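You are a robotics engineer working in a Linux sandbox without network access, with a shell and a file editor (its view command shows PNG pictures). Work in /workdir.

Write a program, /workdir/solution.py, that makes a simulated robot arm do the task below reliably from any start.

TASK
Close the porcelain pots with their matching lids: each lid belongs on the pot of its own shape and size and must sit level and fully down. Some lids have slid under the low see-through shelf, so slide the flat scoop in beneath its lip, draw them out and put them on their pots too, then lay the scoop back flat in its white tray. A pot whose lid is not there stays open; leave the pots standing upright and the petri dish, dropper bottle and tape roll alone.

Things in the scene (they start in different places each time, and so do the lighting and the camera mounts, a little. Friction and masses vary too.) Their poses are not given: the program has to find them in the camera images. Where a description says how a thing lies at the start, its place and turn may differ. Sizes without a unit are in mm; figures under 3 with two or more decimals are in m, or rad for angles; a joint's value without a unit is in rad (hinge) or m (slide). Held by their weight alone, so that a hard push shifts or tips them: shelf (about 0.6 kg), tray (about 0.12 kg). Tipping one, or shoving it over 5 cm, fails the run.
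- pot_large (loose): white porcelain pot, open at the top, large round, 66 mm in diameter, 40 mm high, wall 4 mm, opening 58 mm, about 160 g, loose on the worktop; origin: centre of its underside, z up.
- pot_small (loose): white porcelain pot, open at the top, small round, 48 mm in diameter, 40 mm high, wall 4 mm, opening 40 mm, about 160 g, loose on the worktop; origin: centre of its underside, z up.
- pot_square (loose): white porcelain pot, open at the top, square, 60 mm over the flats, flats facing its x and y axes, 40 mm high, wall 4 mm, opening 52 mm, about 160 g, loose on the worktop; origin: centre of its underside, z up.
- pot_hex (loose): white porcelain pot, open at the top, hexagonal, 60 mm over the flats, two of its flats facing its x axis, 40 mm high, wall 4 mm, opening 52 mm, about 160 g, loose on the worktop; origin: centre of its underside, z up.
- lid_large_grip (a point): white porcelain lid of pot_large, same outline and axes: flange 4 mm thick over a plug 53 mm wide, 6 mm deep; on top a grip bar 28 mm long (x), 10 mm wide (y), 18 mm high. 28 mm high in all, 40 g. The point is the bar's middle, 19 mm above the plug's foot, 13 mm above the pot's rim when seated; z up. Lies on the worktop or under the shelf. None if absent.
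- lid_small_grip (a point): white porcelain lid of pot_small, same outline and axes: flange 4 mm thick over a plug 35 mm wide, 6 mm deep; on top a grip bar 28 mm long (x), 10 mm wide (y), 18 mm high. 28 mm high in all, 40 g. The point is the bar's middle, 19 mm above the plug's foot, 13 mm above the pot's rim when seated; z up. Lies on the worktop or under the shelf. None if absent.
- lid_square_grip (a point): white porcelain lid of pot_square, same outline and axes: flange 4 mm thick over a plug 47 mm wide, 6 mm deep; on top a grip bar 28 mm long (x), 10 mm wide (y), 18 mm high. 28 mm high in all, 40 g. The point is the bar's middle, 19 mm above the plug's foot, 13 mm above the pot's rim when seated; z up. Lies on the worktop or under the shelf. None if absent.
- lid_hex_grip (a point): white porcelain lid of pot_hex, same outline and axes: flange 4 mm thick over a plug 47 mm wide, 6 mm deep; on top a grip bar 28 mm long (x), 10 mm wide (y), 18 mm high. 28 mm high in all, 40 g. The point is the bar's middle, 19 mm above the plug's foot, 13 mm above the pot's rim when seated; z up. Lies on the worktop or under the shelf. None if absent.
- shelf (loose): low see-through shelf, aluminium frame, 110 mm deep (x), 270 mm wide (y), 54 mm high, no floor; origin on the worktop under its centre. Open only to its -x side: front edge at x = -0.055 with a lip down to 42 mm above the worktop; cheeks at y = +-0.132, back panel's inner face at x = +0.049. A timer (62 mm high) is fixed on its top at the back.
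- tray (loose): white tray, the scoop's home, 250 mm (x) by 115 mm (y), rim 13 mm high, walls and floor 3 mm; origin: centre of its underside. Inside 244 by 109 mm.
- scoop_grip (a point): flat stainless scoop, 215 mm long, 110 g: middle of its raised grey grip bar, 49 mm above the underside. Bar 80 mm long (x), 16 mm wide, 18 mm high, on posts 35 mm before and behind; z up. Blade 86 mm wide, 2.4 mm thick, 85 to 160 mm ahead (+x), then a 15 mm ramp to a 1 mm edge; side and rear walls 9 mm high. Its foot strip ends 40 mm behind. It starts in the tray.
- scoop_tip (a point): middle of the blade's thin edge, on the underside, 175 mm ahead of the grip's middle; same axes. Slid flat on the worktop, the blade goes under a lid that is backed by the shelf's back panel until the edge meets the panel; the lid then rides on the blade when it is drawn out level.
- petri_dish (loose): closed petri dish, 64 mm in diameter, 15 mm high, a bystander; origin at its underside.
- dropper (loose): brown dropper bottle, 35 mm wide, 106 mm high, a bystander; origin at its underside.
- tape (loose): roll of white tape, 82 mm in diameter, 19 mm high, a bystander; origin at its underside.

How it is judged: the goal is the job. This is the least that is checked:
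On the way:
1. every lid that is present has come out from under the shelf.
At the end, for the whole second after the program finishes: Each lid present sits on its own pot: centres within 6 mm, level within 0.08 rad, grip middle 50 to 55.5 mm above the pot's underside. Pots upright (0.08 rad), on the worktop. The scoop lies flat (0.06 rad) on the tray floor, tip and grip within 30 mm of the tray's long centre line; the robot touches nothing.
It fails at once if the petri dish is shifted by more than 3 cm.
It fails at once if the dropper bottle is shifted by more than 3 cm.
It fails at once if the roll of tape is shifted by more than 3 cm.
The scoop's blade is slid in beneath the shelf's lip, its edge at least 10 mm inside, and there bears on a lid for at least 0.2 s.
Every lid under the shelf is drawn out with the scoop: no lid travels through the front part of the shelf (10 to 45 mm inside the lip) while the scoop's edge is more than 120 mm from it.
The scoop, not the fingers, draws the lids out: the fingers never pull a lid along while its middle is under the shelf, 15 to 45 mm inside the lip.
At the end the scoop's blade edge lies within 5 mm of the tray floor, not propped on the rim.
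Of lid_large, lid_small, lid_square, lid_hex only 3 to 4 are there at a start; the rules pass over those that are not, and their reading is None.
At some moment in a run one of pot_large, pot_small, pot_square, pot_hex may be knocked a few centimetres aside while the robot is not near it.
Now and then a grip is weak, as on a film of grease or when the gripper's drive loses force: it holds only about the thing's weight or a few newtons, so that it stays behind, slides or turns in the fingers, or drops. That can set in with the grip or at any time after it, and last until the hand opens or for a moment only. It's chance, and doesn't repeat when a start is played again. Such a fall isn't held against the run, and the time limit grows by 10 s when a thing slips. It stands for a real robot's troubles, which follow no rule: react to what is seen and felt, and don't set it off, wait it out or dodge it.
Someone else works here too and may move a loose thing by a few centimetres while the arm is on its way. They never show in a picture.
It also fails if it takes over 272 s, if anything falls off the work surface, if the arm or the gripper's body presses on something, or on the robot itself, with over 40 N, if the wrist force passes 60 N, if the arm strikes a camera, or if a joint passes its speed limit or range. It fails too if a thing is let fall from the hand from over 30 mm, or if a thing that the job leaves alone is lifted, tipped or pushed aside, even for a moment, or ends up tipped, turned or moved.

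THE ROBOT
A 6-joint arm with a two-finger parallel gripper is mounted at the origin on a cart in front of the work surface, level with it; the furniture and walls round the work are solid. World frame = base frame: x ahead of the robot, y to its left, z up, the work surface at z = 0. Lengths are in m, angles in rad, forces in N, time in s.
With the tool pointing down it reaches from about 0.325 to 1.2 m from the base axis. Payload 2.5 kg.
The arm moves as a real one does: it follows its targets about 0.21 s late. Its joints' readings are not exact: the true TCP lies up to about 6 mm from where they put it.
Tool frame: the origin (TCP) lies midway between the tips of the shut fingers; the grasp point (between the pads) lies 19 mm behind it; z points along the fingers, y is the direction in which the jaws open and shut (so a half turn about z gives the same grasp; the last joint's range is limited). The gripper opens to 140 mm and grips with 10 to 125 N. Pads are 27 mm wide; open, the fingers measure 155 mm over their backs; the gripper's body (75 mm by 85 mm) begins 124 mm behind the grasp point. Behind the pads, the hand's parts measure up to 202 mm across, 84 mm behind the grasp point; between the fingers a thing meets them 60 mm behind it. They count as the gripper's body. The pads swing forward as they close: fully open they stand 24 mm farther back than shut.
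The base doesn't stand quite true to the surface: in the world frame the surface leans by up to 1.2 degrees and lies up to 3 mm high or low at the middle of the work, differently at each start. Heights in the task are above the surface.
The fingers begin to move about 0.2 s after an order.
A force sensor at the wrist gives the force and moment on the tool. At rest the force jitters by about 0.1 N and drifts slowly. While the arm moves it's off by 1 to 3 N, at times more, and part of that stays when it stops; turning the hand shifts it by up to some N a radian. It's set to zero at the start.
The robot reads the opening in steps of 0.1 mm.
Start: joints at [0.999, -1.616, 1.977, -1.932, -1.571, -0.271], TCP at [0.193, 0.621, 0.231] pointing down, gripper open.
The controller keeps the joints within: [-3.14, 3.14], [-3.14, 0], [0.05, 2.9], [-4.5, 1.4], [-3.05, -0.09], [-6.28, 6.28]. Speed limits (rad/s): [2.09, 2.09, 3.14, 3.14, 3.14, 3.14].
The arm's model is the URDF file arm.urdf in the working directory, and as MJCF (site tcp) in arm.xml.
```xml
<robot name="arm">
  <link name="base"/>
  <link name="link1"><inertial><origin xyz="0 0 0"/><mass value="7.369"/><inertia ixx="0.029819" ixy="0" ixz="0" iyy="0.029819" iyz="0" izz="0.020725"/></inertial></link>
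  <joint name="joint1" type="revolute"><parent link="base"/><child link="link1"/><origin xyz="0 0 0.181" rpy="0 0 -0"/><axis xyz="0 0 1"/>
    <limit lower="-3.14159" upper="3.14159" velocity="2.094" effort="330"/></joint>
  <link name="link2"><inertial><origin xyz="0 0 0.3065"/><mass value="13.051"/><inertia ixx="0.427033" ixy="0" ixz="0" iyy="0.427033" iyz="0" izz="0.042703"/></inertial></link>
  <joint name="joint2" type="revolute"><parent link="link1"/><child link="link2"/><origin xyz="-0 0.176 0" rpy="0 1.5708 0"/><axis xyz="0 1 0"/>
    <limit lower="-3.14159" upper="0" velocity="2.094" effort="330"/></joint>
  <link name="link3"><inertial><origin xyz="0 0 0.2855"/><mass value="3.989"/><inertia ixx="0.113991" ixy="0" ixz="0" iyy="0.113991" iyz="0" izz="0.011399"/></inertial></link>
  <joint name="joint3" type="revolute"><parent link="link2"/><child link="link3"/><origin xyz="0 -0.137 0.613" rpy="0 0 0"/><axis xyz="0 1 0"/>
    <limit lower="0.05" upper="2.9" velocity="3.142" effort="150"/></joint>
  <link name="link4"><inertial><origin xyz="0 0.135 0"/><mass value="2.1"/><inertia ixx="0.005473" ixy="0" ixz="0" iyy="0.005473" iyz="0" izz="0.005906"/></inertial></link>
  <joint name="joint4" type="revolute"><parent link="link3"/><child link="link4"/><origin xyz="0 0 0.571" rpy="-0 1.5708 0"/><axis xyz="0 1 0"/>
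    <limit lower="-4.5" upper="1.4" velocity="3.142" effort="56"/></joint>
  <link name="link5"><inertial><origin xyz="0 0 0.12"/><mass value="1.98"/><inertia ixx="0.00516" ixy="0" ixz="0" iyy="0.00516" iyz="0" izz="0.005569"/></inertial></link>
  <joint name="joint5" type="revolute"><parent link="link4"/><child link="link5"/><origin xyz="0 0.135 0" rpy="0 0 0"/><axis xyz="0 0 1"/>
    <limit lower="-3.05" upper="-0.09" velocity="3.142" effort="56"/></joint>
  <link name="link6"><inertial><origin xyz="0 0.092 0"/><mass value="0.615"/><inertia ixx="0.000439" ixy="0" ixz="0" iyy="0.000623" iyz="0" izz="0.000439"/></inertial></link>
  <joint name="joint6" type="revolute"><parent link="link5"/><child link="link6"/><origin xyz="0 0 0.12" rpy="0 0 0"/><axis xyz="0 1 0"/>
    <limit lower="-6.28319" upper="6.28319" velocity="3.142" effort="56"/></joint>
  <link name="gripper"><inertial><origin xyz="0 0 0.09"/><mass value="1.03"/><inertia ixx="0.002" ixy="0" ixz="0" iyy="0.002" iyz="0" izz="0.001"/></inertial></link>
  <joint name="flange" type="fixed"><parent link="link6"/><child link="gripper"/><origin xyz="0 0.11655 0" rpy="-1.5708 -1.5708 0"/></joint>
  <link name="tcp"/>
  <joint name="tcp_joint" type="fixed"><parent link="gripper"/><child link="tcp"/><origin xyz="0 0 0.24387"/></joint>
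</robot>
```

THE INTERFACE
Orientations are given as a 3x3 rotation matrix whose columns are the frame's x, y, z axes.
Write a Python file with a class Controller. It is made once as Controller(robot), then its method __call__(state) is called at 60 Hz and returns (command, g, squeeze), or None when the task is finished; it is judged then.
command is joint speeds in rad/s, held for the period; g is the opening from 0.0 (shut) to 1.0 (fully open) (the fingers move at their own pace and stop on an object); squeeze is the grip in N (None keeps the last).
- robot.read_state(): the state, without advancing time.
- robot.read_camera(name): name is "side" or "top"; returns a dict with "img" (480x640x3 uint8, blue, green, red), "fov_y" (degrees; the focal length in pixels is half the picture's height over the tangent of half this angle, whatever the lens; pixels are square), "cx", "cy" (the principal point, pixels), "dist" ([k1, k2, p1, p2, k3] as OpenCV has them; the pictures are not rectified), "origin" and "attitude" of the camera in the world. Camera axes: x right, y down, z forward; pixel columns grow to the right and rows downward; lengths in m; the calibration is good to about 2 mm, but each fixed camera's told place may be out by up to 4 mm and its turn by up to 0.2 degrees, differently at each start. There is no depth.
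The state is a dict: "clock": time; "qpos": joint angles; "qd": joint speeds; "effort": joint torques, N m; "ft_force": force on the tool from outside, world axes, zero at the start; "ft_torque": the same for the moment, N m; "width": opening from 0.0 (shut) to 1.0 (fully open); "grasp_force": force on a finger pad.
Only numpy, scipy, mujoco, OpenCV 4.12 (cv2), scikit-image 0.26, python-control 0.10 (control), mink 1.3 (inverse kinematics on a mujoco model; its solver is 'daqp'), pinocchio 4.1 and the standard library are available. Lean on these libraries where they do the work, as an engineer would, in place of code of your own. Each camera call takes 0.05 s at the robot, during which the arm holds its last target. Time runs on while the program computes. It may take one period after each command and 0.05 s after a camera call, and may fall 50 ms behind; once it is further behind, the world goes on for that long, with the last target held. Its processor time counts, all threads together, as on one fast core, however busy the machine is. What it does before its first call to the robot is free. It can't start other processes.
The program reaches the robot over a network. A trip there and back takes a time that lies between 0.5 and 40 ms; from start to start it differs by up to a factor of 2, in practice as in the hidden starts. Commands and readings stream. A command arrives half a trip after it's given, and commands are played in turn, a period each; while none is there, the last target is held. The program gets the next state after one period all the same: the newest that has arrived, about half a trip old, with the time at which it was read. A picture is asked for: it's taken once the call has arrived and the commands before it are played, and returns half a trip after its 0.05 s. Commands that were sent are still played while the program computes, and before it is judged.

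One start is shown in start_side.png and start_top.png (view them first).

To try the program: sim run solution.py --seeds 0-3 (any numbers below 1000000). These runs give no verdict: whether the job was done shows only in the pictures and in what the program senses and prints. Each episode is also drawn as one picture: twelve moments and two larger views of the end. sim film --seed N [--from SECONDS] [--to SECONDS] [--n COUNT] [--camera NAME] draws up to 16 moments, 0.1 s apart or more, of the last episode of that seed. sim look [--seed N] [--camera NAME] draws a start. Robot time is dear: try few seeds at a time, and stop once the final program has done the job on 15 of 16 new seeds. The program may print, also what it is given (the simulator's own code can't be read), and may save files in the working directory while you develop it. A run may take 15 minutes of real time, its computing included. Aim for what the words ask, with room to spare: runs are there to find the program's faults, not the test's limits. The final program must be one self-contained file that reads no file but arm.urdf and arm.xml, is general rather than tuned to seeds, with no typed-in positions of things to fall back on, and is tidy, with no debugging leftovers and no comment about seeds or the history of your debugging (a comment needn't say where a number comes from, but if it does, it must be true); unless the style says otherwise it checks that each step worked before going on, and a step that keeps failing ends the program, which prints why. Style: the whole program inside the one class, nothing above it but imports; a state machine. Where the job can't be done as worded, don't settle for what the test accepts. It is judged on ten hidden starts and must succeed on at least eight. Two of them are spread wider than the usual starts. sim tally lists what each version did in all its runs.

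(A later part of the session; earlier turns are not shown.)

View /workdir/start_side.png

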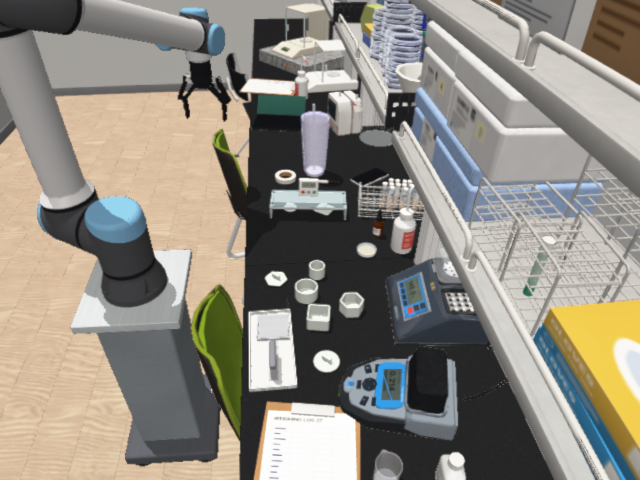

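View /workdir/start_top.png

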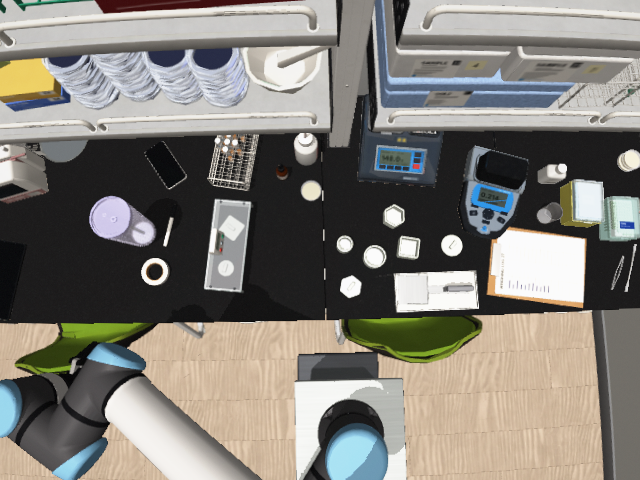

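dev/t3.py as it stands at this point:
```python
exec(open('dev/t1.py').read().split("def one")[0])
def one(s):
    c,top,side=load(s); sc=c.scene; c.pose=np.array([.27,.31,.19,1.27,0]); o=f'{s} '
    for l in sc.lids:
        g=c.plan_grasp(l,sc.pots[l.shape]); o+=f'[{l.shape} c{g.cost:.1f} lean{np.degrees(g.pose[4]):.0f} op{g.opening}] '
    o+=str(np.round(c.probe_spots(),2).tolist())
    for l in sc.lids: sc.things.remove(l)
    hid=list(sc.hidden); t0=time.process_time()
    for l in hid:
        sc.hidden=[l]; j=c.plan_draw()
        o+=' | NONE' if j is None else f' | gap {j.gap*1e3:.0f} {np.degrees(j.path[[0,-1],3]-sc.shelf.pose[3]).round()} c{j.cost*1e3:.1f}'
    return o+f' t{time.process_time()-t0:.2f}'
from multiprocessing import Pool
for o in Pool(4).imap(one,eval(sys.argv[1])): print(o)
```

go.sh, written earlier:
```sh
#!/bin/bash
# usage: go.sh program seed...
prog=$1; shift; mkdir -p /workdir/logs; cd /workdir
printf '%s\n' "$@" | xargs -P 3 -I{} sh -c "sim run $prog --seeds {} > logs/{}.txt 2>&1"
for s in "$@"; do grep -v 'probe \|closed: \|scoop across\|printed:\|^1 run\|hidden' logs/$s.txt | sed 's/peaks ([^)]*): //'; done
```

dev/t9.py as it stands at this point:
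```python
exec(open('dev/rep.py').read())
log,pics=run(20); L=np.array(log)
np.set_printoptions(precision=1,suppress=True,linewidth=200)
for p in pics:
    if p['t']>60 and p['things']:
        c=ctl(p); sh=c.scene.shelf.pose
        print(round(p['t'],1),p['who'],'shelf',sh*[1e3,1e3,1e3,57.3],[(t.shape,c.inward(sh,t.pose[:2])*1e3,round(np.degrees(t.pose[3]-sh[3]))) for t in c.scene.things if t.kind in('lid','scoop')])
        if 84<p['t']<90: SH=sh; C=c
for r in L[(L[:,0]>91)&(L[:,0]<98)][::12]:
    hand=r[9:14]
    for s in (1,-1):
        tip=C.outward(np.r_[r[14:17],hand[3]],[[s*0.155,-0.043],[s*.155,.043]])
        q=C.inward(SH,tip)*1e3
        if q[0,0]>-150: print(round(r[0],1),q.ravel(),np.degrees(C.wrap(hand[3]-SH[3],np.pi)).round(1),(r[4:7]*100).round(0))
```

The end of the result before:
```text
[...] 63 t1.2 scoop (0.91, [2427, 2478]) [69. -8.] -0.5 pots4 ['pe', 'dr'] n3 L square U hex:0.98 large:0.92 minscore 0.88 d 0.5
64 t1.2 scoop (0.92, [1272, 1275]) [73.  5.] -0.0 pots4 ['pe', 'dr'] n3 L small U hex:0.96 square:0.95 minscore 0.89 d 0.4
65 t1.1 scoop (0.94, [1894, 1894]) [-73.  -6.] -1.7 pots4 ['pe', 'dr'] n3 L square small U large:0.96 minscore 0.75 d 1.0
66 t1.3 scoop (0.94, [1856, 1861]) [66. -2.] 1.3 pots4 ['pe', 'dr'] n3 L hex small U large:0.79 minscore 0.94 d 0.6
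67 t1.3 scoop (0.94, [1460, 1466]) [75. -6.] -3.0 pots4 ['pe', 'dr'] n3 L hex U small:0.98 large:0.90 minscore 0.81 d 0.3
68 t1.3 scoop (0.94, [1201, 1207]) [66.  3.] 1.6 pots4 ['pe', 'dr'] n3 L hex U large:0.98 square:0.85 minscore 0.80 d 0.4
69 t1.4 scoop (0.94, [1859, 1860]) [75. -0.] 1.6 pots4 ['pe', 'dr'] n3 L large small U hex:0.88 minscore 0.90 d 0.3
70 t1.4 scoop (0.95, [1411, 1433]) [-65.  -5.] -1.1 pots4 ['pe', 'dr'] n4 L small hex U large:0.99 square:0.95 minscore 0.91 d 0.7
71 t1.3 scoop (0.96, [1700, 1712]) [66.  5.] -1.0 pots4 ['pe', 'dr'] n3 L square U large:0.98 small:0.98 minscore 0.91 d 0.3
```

```bash
cd /workdir && cat > dev/t3.py <<'E'
exec(open('dev/t1.py').read().split("def one")[0])
def one(s):
    c,top,side=load(s); sc=c.scene; c.pose=np.array([.27,.31,.19,1.27,0]); o=[f'{s}']; c.say=lambda t:o.append(t[5:])
    for l in sc.lids: sc.things.remove(l)
    t0=time.process_time(); j=c.plan_draw(); o.append(f't{time.process_time()-t0:.2f} {"NONE" if j is None else ""}')
    if sc.hidden and s%6==0:
        l=sc.hidden[0]; x,y=c.inward(sc.shelf.pose,l.pose[:2]); l.pose[:2]=c.outward(sc.shelf.pose,[x,np.sign(y)*0.095]); sc.hidden=[l]; o.append('CHEEK'); c.plan_draw()
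    return ' | '.join(o)
from multiprocessing import Pool
for o in Pool(4).imap(one,eval(sys.argv[1])): print(o)
E
OMP_NUM_THREADS=1 python dev/t3.py "range(72)"; dev/go.sh dev/dbg.py 20
```

```text
0 | small at [ 6. 59.] gap 27.7 yaw [0. 0.] tip [ 7. 59.] | square at [  8. -64.] gap 22.3 yaw [0. 0.] tip [  7. -64.] | t0.35  | CHEEK | small at [ 6. 95.] gap 5.1 yaw [0. 0.] tip [ 7. 81.]
1 | large at [ 7. 68.] gap 18.2 yaw [0. 0.] tip [ 7. 68.] | hex at [  6. -68.] gap 13.3 yaw [0. 0.] tip [  7. -68.] | t0.35 
2 | square at [ 9. 61.] gap 25.7 yaw [0. 0.] tip [ 7. 61.] | large at [  3. -56.] gap 30.3 yaw [0. 0.] tip [  7. -56.] | t0.35 
3 | large at [  5. -68.] gap 17.6 yaw [0. 0.] tip [  7. -68.] | hex at [-46.  38.] gap 31.2 yaw [0. 0.] tip [-1. 38.] | t0.35 
4 | square at [11. 62.] gap 17.3 yaw [0. 0.] tip [ 7. 62.] | hex at [  7. -55.] gap 12.9 yaw [20.  0.] tip [  3. -55.] | t0.33 
5 | hex at [  9. -70.] gap 16.2 yaw [-10.   0.] tip [  5. -70.] | t0.15 
6 | hex at [ 5. 62.] gap 23.5 yaw [0. 0.] tip [ 7. 62.] | square at [  7. -66.] gap 13.4 yaw [10.  0.] tip [  5. -66.] | t0.28  | CHEEK | hex at [ 5. 95.] gap 5.0 yaw [0. 0.] tip [ 7. 81.]
7 | square at [11. 57.] gap 15.4 yaw [0. 0.] tip [ 7. 57.] | large at [  8. -67.] gap 16.1 yaw [-30.   0.] tip [  1. -67.] | t0.30 
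8 | small at [ 5. 61.] gap 25.7 yaw [0. 0.] tip [ 7. 61.] | square at [  3. -68.] gap 18.1 yaw [0. 0.] tip [  7. -68.] | t0.30 
9 | large at [ 2. 54.] gap 32.0 yaw [0. 0.] tip [ 7. 54.] | t0.15 
10 | small at [ 2. 56.] gap 30.4 yaw [0. 0.] tip [ 7. 56.] | t0.16 
11 | large at [ 4. 56.] gap 17.7 yaw [-10.   4.] tip [ 3. 56.] | t0.16 
12 | hex at [ 1. 66.] gap 20.3 yaw [0. 0.] tip [ 7. 66.] | square at [ 10. -60.] gap 12.1 yaw [-25. -12.] tip [ -4. -57.] | t0.32  | CHEEK | hex at [ 1. 95.] gap 5.1 yaw [0. 0.] tip [ 7. 81.]
13 | square at [-1. 65.] gap 20.8 yaw [0. 0.] tip [ 7. 65.] | large at [  6. -59.] gap 27.2 yaw [0. 0.] tip [  7. -59.] | t0.32 
14 | hex at [11. 59.] gap 27.3 yaw [0. 0.] tip [ 7. 59.] | square at [ 11. -59.] gap 21.9 yaw [0. 0.] tip [  7. -59.] | t0.32 
15 | hex at [  3. -60.] gap 26.7 yaw [0. 0.] tip [  7. -60.] | t0.14 
16 | square at [ 1. 70.] gap 16.6 yaw [0. 0.] tip [ 7. 70.] | large at [  0. -59.] gap 22.1 yaw [-5.  0.] tip [  6. -59.] | t0.32 
17 | square at [ 9. 65.] gap 21.5 yaw [0. 0.] tip [ 7. 65.] | hex at [  5. -54.] gap 12.5 yaw [5. 0.] tip [  6. -54.] | t0.31 
18 | large at [ 3. 64.] gap 22.5 yaw [0. 0.] tip [ 7. 64.] | small at [  4. -56.] gap 30.6 yaw [0. 0.] tip [  7. -56.] | t0.31  | CHEEK | large at [ 3. 95.] gap 5.3 yaw [0. 0.] tip [ 7. 81.]
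19 | small at [ 6. 64.] gap 21.9 yaw [0. 0.] tip [ 7. 64.] | large at [  7. -68.] gap 18.2 yaw [0. 0.] tip [  7. -68.] | t0.32 
20 | small at [  1. -65.] gap 21.4 yaw [0. 0.] tip [  7. -65.] | square at [ 8. 65.] gap 21.5 yaw [0. 0.] tip [ 7. 65.] | t0.27 
21 | square at [ 6. 60.] gap 25.9 yaw [0. 0.] tip [ 7. 60.] | t0.14 
22 | large at [12. 65.] gap 21.0 yaw [0. 0.] tip [ 7. 65.] | square at [  9. -64.] gap 22.6 yaw [0. 0.] tip [  7. -64.] | t0.29 
23 | hex at [ 3. 45.] gap 36.4 yaw [0. 0.] tip [ 7. 45.] | t0.16 
24 | square at [ 3. 66.] gap 21.3 yaw [0. 0.] tip [ 7. 66.] | t0.15  | CHEEK | square at [ 3. 95.] gap 6.0 yaw [0. 0.] tip [ 7. 81.]
25 | square at [-0. 55.] gap 31.0 yaw [0. 0.] tip [ 7. 55.] | t0.16 
26 | square at [ 8. 67.] gap 12.3 yaw [-30.   0.] tip [ 1. 67.] | small at [  6. -65.] gap 14.2 yaw [-15.   4.] tip [  2. -64.] | t0.32 
27 | small at [11. 57.] gap 28.9 yaw [0. 0.] tip [ 7. 57.] | hex at [  5. -65.] gap 18.2 yaw [0. 0.] tip [  7. -65.] | t0.35 
28 | small at [ 1. 62.] gap 24.5 yaw [0. 0.] tip [ 7. 62.] | hex at [ 11. -55.] gap 31.3 yaw [0. 0.] tip [  7. -55.] | t0.32 
29 | small at [  4. -61.] gap 14.9 yaw [-5.  0.] tip [  6. -61.] | t0.16 
30 | large at [ 3. 57.] gap 15.9 yaw [0. 0.] tip [ 7. 57.] | square at [  1. -64.] gap 10.4 yaw [-5.  8.] tip [  2. -64.] | t0.31  | CHEEK | large at [ 3. 95.] gap 5.0 yaw [0. 0.] tip [ 7. 81.]
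31 | small at [ 10. -60.] gap 12.8 yaw [-20.  -4.] tip [  1. -58.] | t0.16 
32 | small at [  4. -61.] gap 25.0 yaw [0. 0.] tip [  7. -61.] | t0.20 
33 | hex at [ 6. 65.] gap 20.8 yaw [0. 0.] tip [ 7. 65.] | t0.17 
34 | square at [ 3. 60.] gap 26.1 yaw [0. 0.] tip [ 7. 60.] | hex at [  8. -64.] gap 17.2 yaw [0. 0.] tip [  7. -64.] | t0.33 
35 | hex at [ 3. 64.] gap 22.0 yaw [0. 0.] tip [ 7. 64.] | small at [ 11. -68.] gap 18.0 yaw [0. 0.] tip [  7. -68.] | t0.31 
36 | small at [-1. 68.] gap 18.0 yaw [0. 0.] tip [ 7. 68.] | large at [  5. -57.] gap 28.7 yaw [0. 0.] tip [  7. -57.] | t0.34  | CHEEK | small at [-1. 95.] gap 5.1 yaw [0. 0.] tip [ 7. 81.]
37 | square at [ 2. 59.] gap 21.3 yaw [0. 0.] tip [ 7. 59.] | large at [  3. -58.] gap 13.3 yaw [-30.   8.] tip [ -3. -57.] | t0.32 
38 | square at [-0. 62.] gap 23.3 yaw [0. 0.] tip [ 7. 62.] | hex at [  9. -67.] gap 7.5 yaw [-35.  -4.] tip [ -2. -59.] | t0.30 
39 | large at [-1. 62.] gap 23.7 yaw [0. 0.] tip [ 7. 62.] | hex at [  7. -65.] gap 21.4 yaw [0. 0.] tip [  7. -65.] | t0.31 
40 | hex at [-57.  33.] gap 36.4 yaw [0. 0.] tip [-5. 33.] | t0.16 
41 | hex at [ 1. 63.] gap 23.1 yaw [0. 0.] tip [ 7. 63.] | large at [ 14. -68.] gap 16.2 yaw [-5.  0.] tip [  6. -68.] | t0.32 
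42 | small at [ 6. 57.] gap 29.1 yaw [0. 0.] tip [ 7. 57.] | large at [  9. -55.] gap 31.3 yaw [0. 0.] tip [  7. -55.] | t0.32  | CHEEK | small at [ 6. 95.] gap 5.1 yaw [0. 0.] tip [ 7. 81.]
43 | square at [  3. -62.] gap 14.3 yaw [0. 0.] tip [  7. -62.] | t0.15 
44 | hex at [ 3. 57.] gap 12.5 yaw [0. 0.] tip [ 7. 57.] | square at [  2. -68.] gap 18.6 yaw [0. 0.] tip [  7. -68.] | t0.31 
45 | small at [ 6. 69.] gap 17.0 yaw [0. 0.] tip [ 7. 69.] | square at [ 10. -67.] gap 17.2 yaw [-5.  0.] tip [  6. -67.] | t0.28 
46 | small at [ 6. 64.] gap 22.1 yaw [0. 0.] tip [ 7. 64.] | hex at [  7. -57.] gap 13.2 yaw [0. 0.] tip [  7. -57.] | t0.29 
47 | hex at [12. 67.] gap 18.8 yaw [0. 0.] tip [ 7. 67.] | large at [  6. -66.] gap 11.9 yaw [-30.   0.] tip [  1. -60.] | t0.28 
48 | small at [11. 68.] gap 18.0 yaw [0. 0.] tip [ 7. 68.] | square at [ 12. -69.] gap 17.4 yaw [0. 0.] tip [  7. -69.] | t0.31  | CHEEK | small at [11. 95.] gap 5.1 yaw [0. 0.] tip [ 7. 81.]
49 | large at [ 9. 62.] gap 19.3 yaw [0. 0.] tip [ 7. 62.] | t0.16 
50 | small at [ 12. -68.] gap 17.6 yaw [0. 0.] tip [  7. -68.] | hex at [10. 54.] gap 32.5 yaw [0. 0.] tip [ 7. 54.] | t0.31 
51 | small at [  7. -65.] gap 9.6 yaw [ 15. -12.] tip [ -2. -65.] | t0.16 
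52 | small at [ 13. -65.] gap 21.2 yaw [0. 0.] tip [  7. -65.] | square at [ 3. 64.] gap 21.9 yaw [0. 0.] tip [ 7. 64.] | t0.32 
53 | hex at [ 9. 54.] gap 32.3 yaw [0. 0.] tip [ 7. 54.] | large at [  0. -56.] gap 30.0 yaw [0. 0.] tip [  7. -56.] | t0.28 
54 | square at [ 1. 55.] gap 30.6 yaw [0. 0.] tip [ 7. 55.] | t0.15  | CHEEK | square at [ 1. 95.] gap 5.0 yaw [0. 0.] tip [ 7. 81.]
55 | square at [  7. -65.] gap 21.6 yaw [0. 0.] tip [  7. -65.] | t0.14 
56 | t0.00 NONE
57 | large at [ 2. 63.] gap 22.7 yaw [0. 0.] tip [ 7. 63.] | hex at [ -0. -58.] gap 27.8 yaw [0. 0.] tip [  7. -58.] | t0.34 
58 | large at [  4. -68.] gap 18.4 yaw [0. 0.] tip [  7. -68.] | square at [12. 66.] gap 18.6 yaw [0. 0.] tip [ 7. 66.] | t0.30 
59 | large at [12. 56.] gap 29.8 yaw [0. 0.] tip [ 7. 56.] | small at [  9. -54.] gap 31.7 yaw [0. 0.] tip [  7. -54.] | t0.33 
60 | square at [ 1. 64.] gap 22.0 yaw [0. 0.] tip [ 7. 64.] | t0.15  | CHEEK | square at [ 1. 95.] gap 5.1 yaw [0. 0.] tip [ 7. 81.]
61 | square at [ 2. 62.] gap 12.5 yaw [-15.   4.] tip [ 2. 62.] | small at [  8. -56.] gap 8.7 yaw [-10.   0.] tip [  5. -55.] | t0.24 
62 | hex at [  4. -68.] gap 13.2 yaw [-10.   0.] tip [  5. -68.] | square at [ 7. 55.] gap 31.4 yaw [0. 0.] tip [ 7. 55.] | t0.26 
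63 | hex at [ 8. 61.] gap 25.1 yaw [0. 0.] tip [ 7. 61.] | large at [ 11. -62.] gap 12.2 yaw [-30.   0.] tip [  1. -62.] | t0.23 
64 | hex at [ 11. -69.] gap 16.7 yaw [5. 0.] tip [  6. -69.] | square at [11. 61.] gap 22.1 yaw [0. 0.] tip [ 7. 61.] | t0.26 
65 | large at [13. 64.] gap 22.2 yaw [0. 0.] tip [ 7. 64.] | t0.12 
66 | large at [ 10. -55.] gap 30.9 yaw [0. 0.] tip [  7. -55.] | t0.11  | CHEEK | large at [ 10. -95.] gap 5.1 yaw [0. 0.] tip [  7. -81.]
67 | small at [ 4. 60.] gap 26.4 yaw [0. 0.] tip [ 7. 60.] | large at [  3. -57.] gap 24.2 yaw [5. 0.] tip [  6. -57.] | t0.22 
68 | large at [ 9. 57.] gap 28.9 yaw [0. 0.] tip [ 7. 57.] | square at [  7. -61.] gap 24.9 yaw [0. 0.] tip [  7. -61.] | t0.30 
69 | hex at [  7. -58.] gap 27.8 yaw [0. 0.] tip [  7. -58.] | t0.18 
70 | large at [-0. 69.] gap 17.8 yaw [0. 0.] tip [ 7. 69.] | square at [  3. -70.] gap 16.6 yaw [0. 0.] tip [  7. -70.] | t0.31 
71 | large at [ 1. 66.] gap 20.6 yaw [0. 0.] tip [ 7. 66.] | small at [  5. -60.] gap 25.8 yaw [0. 0.] tip [  7. -60.] | t0.32 
seed 20: ran (149.93 s, 13.21 s of it while the program computed)
  {'wrist_N': 14.25, 'joint_speed': 0.79}; upsets: ['lid_square was moved 26 mm at 3.4 s']
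    [  31.9 s] sight hex 0.95 off [ -1.3   0.9 -13. ] yaw 0.82 lean 0.00 [341, 71, 139, 292] doubt 6.1
    [  36.1 s] the hex lid rests +0.0 mm from fully down
    [  38.5 s]    on pot hex dz -0.5 dxy [0.1 0.3]
    [  47.8 s] sight large 0.97 off [  1.4  -3.3 -14.2] yaw -0.52 lean -0.09 [348, 50, 233] doubt 5.9
    [  51.9 s] the large lid rests +0.2 mm from fully down
    [  54.2 s]    on pot large dz -0.4 dxy [0.8 0.3]
    [  54.2 s] plan small at [  1. -65.] gap 21.3 yaw [0. 0.] tip [  7. -65.]
    [  54.2 s] plan square at [ 4. 91.] gap 3.4 yaw [10.  0.] tip [ 5. 84.]
    [  68.3 s] set down 0.0 [-3.   0.8 13.9]
    [  70.1 s] plan small at [  1. -65.] gap 21.3 yaw [0. 0.] tip [  7. -65.]
    [  70.1 s] plan square at [ 4. 91.] gap 3.4 yaw [10.  0.] tip [ 5. 84.]
    [  81.1 s] slid 72/137 blocked 4.0 lift 2.7->2.7 peak 0.68
    [  81.1 s] the scoop did not get as far as the back panel
    [  84.3 s] set down 0.2 [-2.3  1.5 12.4]
    [  86.1 s] plan small at [  1. -65.] gap 21.3 yaw [0. 0.] tip [  7. -65.]
    [  86.1 s] plan square at [ 6. 91.] gap 3.4 yaw [10.  0.] tip [ 5. 84.]
    [  92.9 s] the grip on the scoop is weak; gripping anew
    [  98.2 s] slid 70/137 blocked 4.3 lift 2.8->2.7 peak 0.76
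    [  98.2 s] the scoop did not get as far as the back panel
    [ 101.3 s] set down 0.2 [-1.8  0.5 12.3]
    [ 103.1 s] plan small at [  1. -65.] gap 21.4 yaw [0. 0.] tip [  7. -65.]
    [ 103.1 s] plan square at [ 6. 91.] gap 3.4 yaw [0. 0.] tip [ 7. 84.]
    [ 109.9 s] the grip on the scoop is weak; gripping anew
    [ 111.3 s] the grip on the scoop went weak
    [ 114.0 s] slid 0/126 blocked 0.0 lift 0.7->0.7 peak 0.00
    [ 114.0 s] the scoop did not get as far as the back panel
    [ 116.9 s] set down -8.0 [-9.6  1.  30.5]
    [ 118.8 s] plan small at [  1. -65.] gap 21.3 yaw [0. 0.] tip [  7. -65.]
    [ 118.8 s] plan square at [ 6. 91.] gap 3.3 yaw [0. 0.] tip [ 7. 84.]
    [ 128.6 s] slid 37/126 blocked 4.1 lift 2.7->2.7 peak 0.70
    [ 128.6 s] the scoop did not get as far as the back panel
    [ 131.2 s] set down 0.2 [-1.9  1.  12.3]
    [ 133.0 s] plan small at [  1. -65.] gap 21.3 yaw [0. 0.] tip [  7. -65.]
    [ 133.0 s] plan square at [ 6. 91.] gap 3.3 yaw [0. 0.] tip [ 7. 84.]
    [ 142.8 s] slid 38/126 blocked 4.1 lift 2.9->2.8 peak 0.59
    [ 142.8 s] the scoop did not get as far as the back panel
    [ 145.4 s] set down 0.2 [-1.8  0.5 12.5]
    [ 147.2 s] plan small at [  1. -65.] gap 21.3 yaw [0. 0.] tip [  7. -65.]
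    [ 147.2 s] plan square at [ 6. 91.] gap 3.3 yaw [0. 0.] tip [ 7. 84.]
    [ 147.2 s] giving up after 5 tries at drawing out a lid (2 to go); last trouble: the scoop did not get as far as the back panel
seed 20 drawn, picture: /workdir/pics/film_92_20.png
```

```bash
cd /workdir && grep "across" logs/*.txt; cat > dev/t9.py <<'E'
exec(open('dev/rep.py').read())
log,pics=run(20); L=np.array(log)
np.set_printoptions(precision=1,suppress=True,linewidth=200)
ims=[]
for a,b in surveys(pics):
    if a['t']>60:
        c=ctl(a); top,side=view(a),view(b); sh,tr=c.find_shelf_and_tray(top); sc=SimpleNamespace(shelf=sh,tray=tr); s=c.find_scoop([top,side],sc)
        i=np.flatnonzero((L[:,0]<a['t'])&(L[:,8]>30))[-1]; hand=L[i,9:14]
        stt=c.stage_round(side,sh,[s],5); sp=c.fit([stt],sh.pose)
        st1=c.fit([c.stage_round(top,s,[sh],5)],s.pose); st2=c.fit([c.stage_round(side,s,[sh],5)],s.pose)
        print(round(a['t']),'shelf',sh.pose*[1e3,1e3,1e3,57.3],'side',c.inward(sh.pose,sp[:2])*1e3,'scoop-hand yaw',np.degrees(c.wrap(s.pose[3]-hand[3],np.pi)).round(2),'tip',[c.inward(sh.pose,c.outward(q,[.175,0]))*1e3 for q in (s.pose,st1,st2)],'hand tip',c.inward(sh.pose,c.outward(hand,[.155*np.cos(s.pose[3]-hand[3]).round(),0]))*1e3)
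        if len(ims)<2:
          for v in (top,side):
            P=c.outward(sh.pose,[-0.05,0.09,0.01]); r=30;k=14; u,w=np.rint(c.project(v,P)).astype(int); im=zoom(c,v,P,r,k)
            for pose,o,z,col in [(sh.pose,c.rect(-.055,.055,.129,.135),0,(0,0,255)),(sh.pose,c.rect(-.055,.055,-.135,.135),0.054,(255,0,0)),(s.pose,c.rect(.085,.175,-.043,.043),0.001,(0,160,0))]:
                uv=(c.project(v,c.outward(pose,np.c_[o,np.full(4,z)]))-[u-r,w-r]+.5)*k-.5; cv2.polylines(im,[np.rint(uv).astype(np.int32)],True,col,1)
            ims.append(im)
cv2.imwrite('dev/a.png',np.hstack(ims))
E
python dev/t9.py
```

View /workdir/dev/a.png

```text
logs/12.txt:    [  70.6 s] scoop across -1.3 along 20.7
logs/12.txt:    [  89.8 s] scoop across -0.2 along 19.6
logs/12.txt:    [ 126.0 s] scoop across -0.2 along 20.2
logs/20.txt:    [  70.1 s] scoop across -1.5 along 21.0
logs/20.txt:    [  86.1 s] scoop across -0.5 along 20.0
logs/20.txt:    [ 103.1 s] scoop across -0.2 along 20.1
logs/20.txt:    [ 133.0 s] scoop across -0.4 along 20.1
logs/20.txt:    [ 147.2 s] scoop across -0.4 along 19.9
logs/25.txt:    [  86.3 s] scoop across -0.7 along 21.2
logs/25.txt:    [ 105.4 s] scoop across -0.2 along 17.3
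logs/31.txt:    [  68.3 s] scoop across 0.5 along 19.9
logs/31.txt:    [  88.9 s] scoop across 0.0 along 19.8
logs/38.txt:    [  53.2 s] scoop across 1.7 along 18.9
logs/38.txt:    [  73.5 s] scoop across -0.2 along 19.1
logs/38.txt:    [ 113.7 s] scoop across -0.2 along 20.0
70 shelf [534.7 334.9   0.   90.3] side [-0.9  0.2] scoop-hand yaw 1.17 tip [array([-84.9,  82.7]), array([-84.5,  82.7]), array([-89.1,  82.4])] hand tip [-83.1  78.3]
86 shelf [534.7 334.9   0.   90.4] side [-0.9  0.2] scoop-hand yaw 0.57 tip [array([-83.4,  80.3]), array([-83.1,  80.3]), array([-87.6,  80.1])] hand tip [-83.   78.4]
103 shelf [534.6 334.9   0.   90.3] side [-0.8  0.2] scoop-hand yaw 0.77 tip [array([-83.7,  80.4]), array([-83.3,  80.4]), array([-88. ,  80.4])] hand tip [-83.2  78.1]
119 shelf [534.6 334.9   0.   90.3] side [-0.7  0.3] scoop-hand yaw 0.63 tip [array([-77.1,  86.1]), array([-76.5,  86.3]), array([-81.2,  86.4])] hand tip [-76.9  84. ]
133 shelf [534.6 334.9   0.   90.3] side [-0.8  0.2] scoop-hand yaw 0.45 tip [array([-77.2,  85.6]), array([-76.6,  85.6]), array([-81.5,  86.1])] hand tip [-77.1  83.9]
147 shelf [534.6 334.9   0.   90.3] side [-0.7  0.3] scoop-hand yaw 0.4 tip [array([-76.8,  85.5]), array([-76.3,  85.7]), array([-81.2,  85.9])] hand tip [-76.9  84.1]
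```

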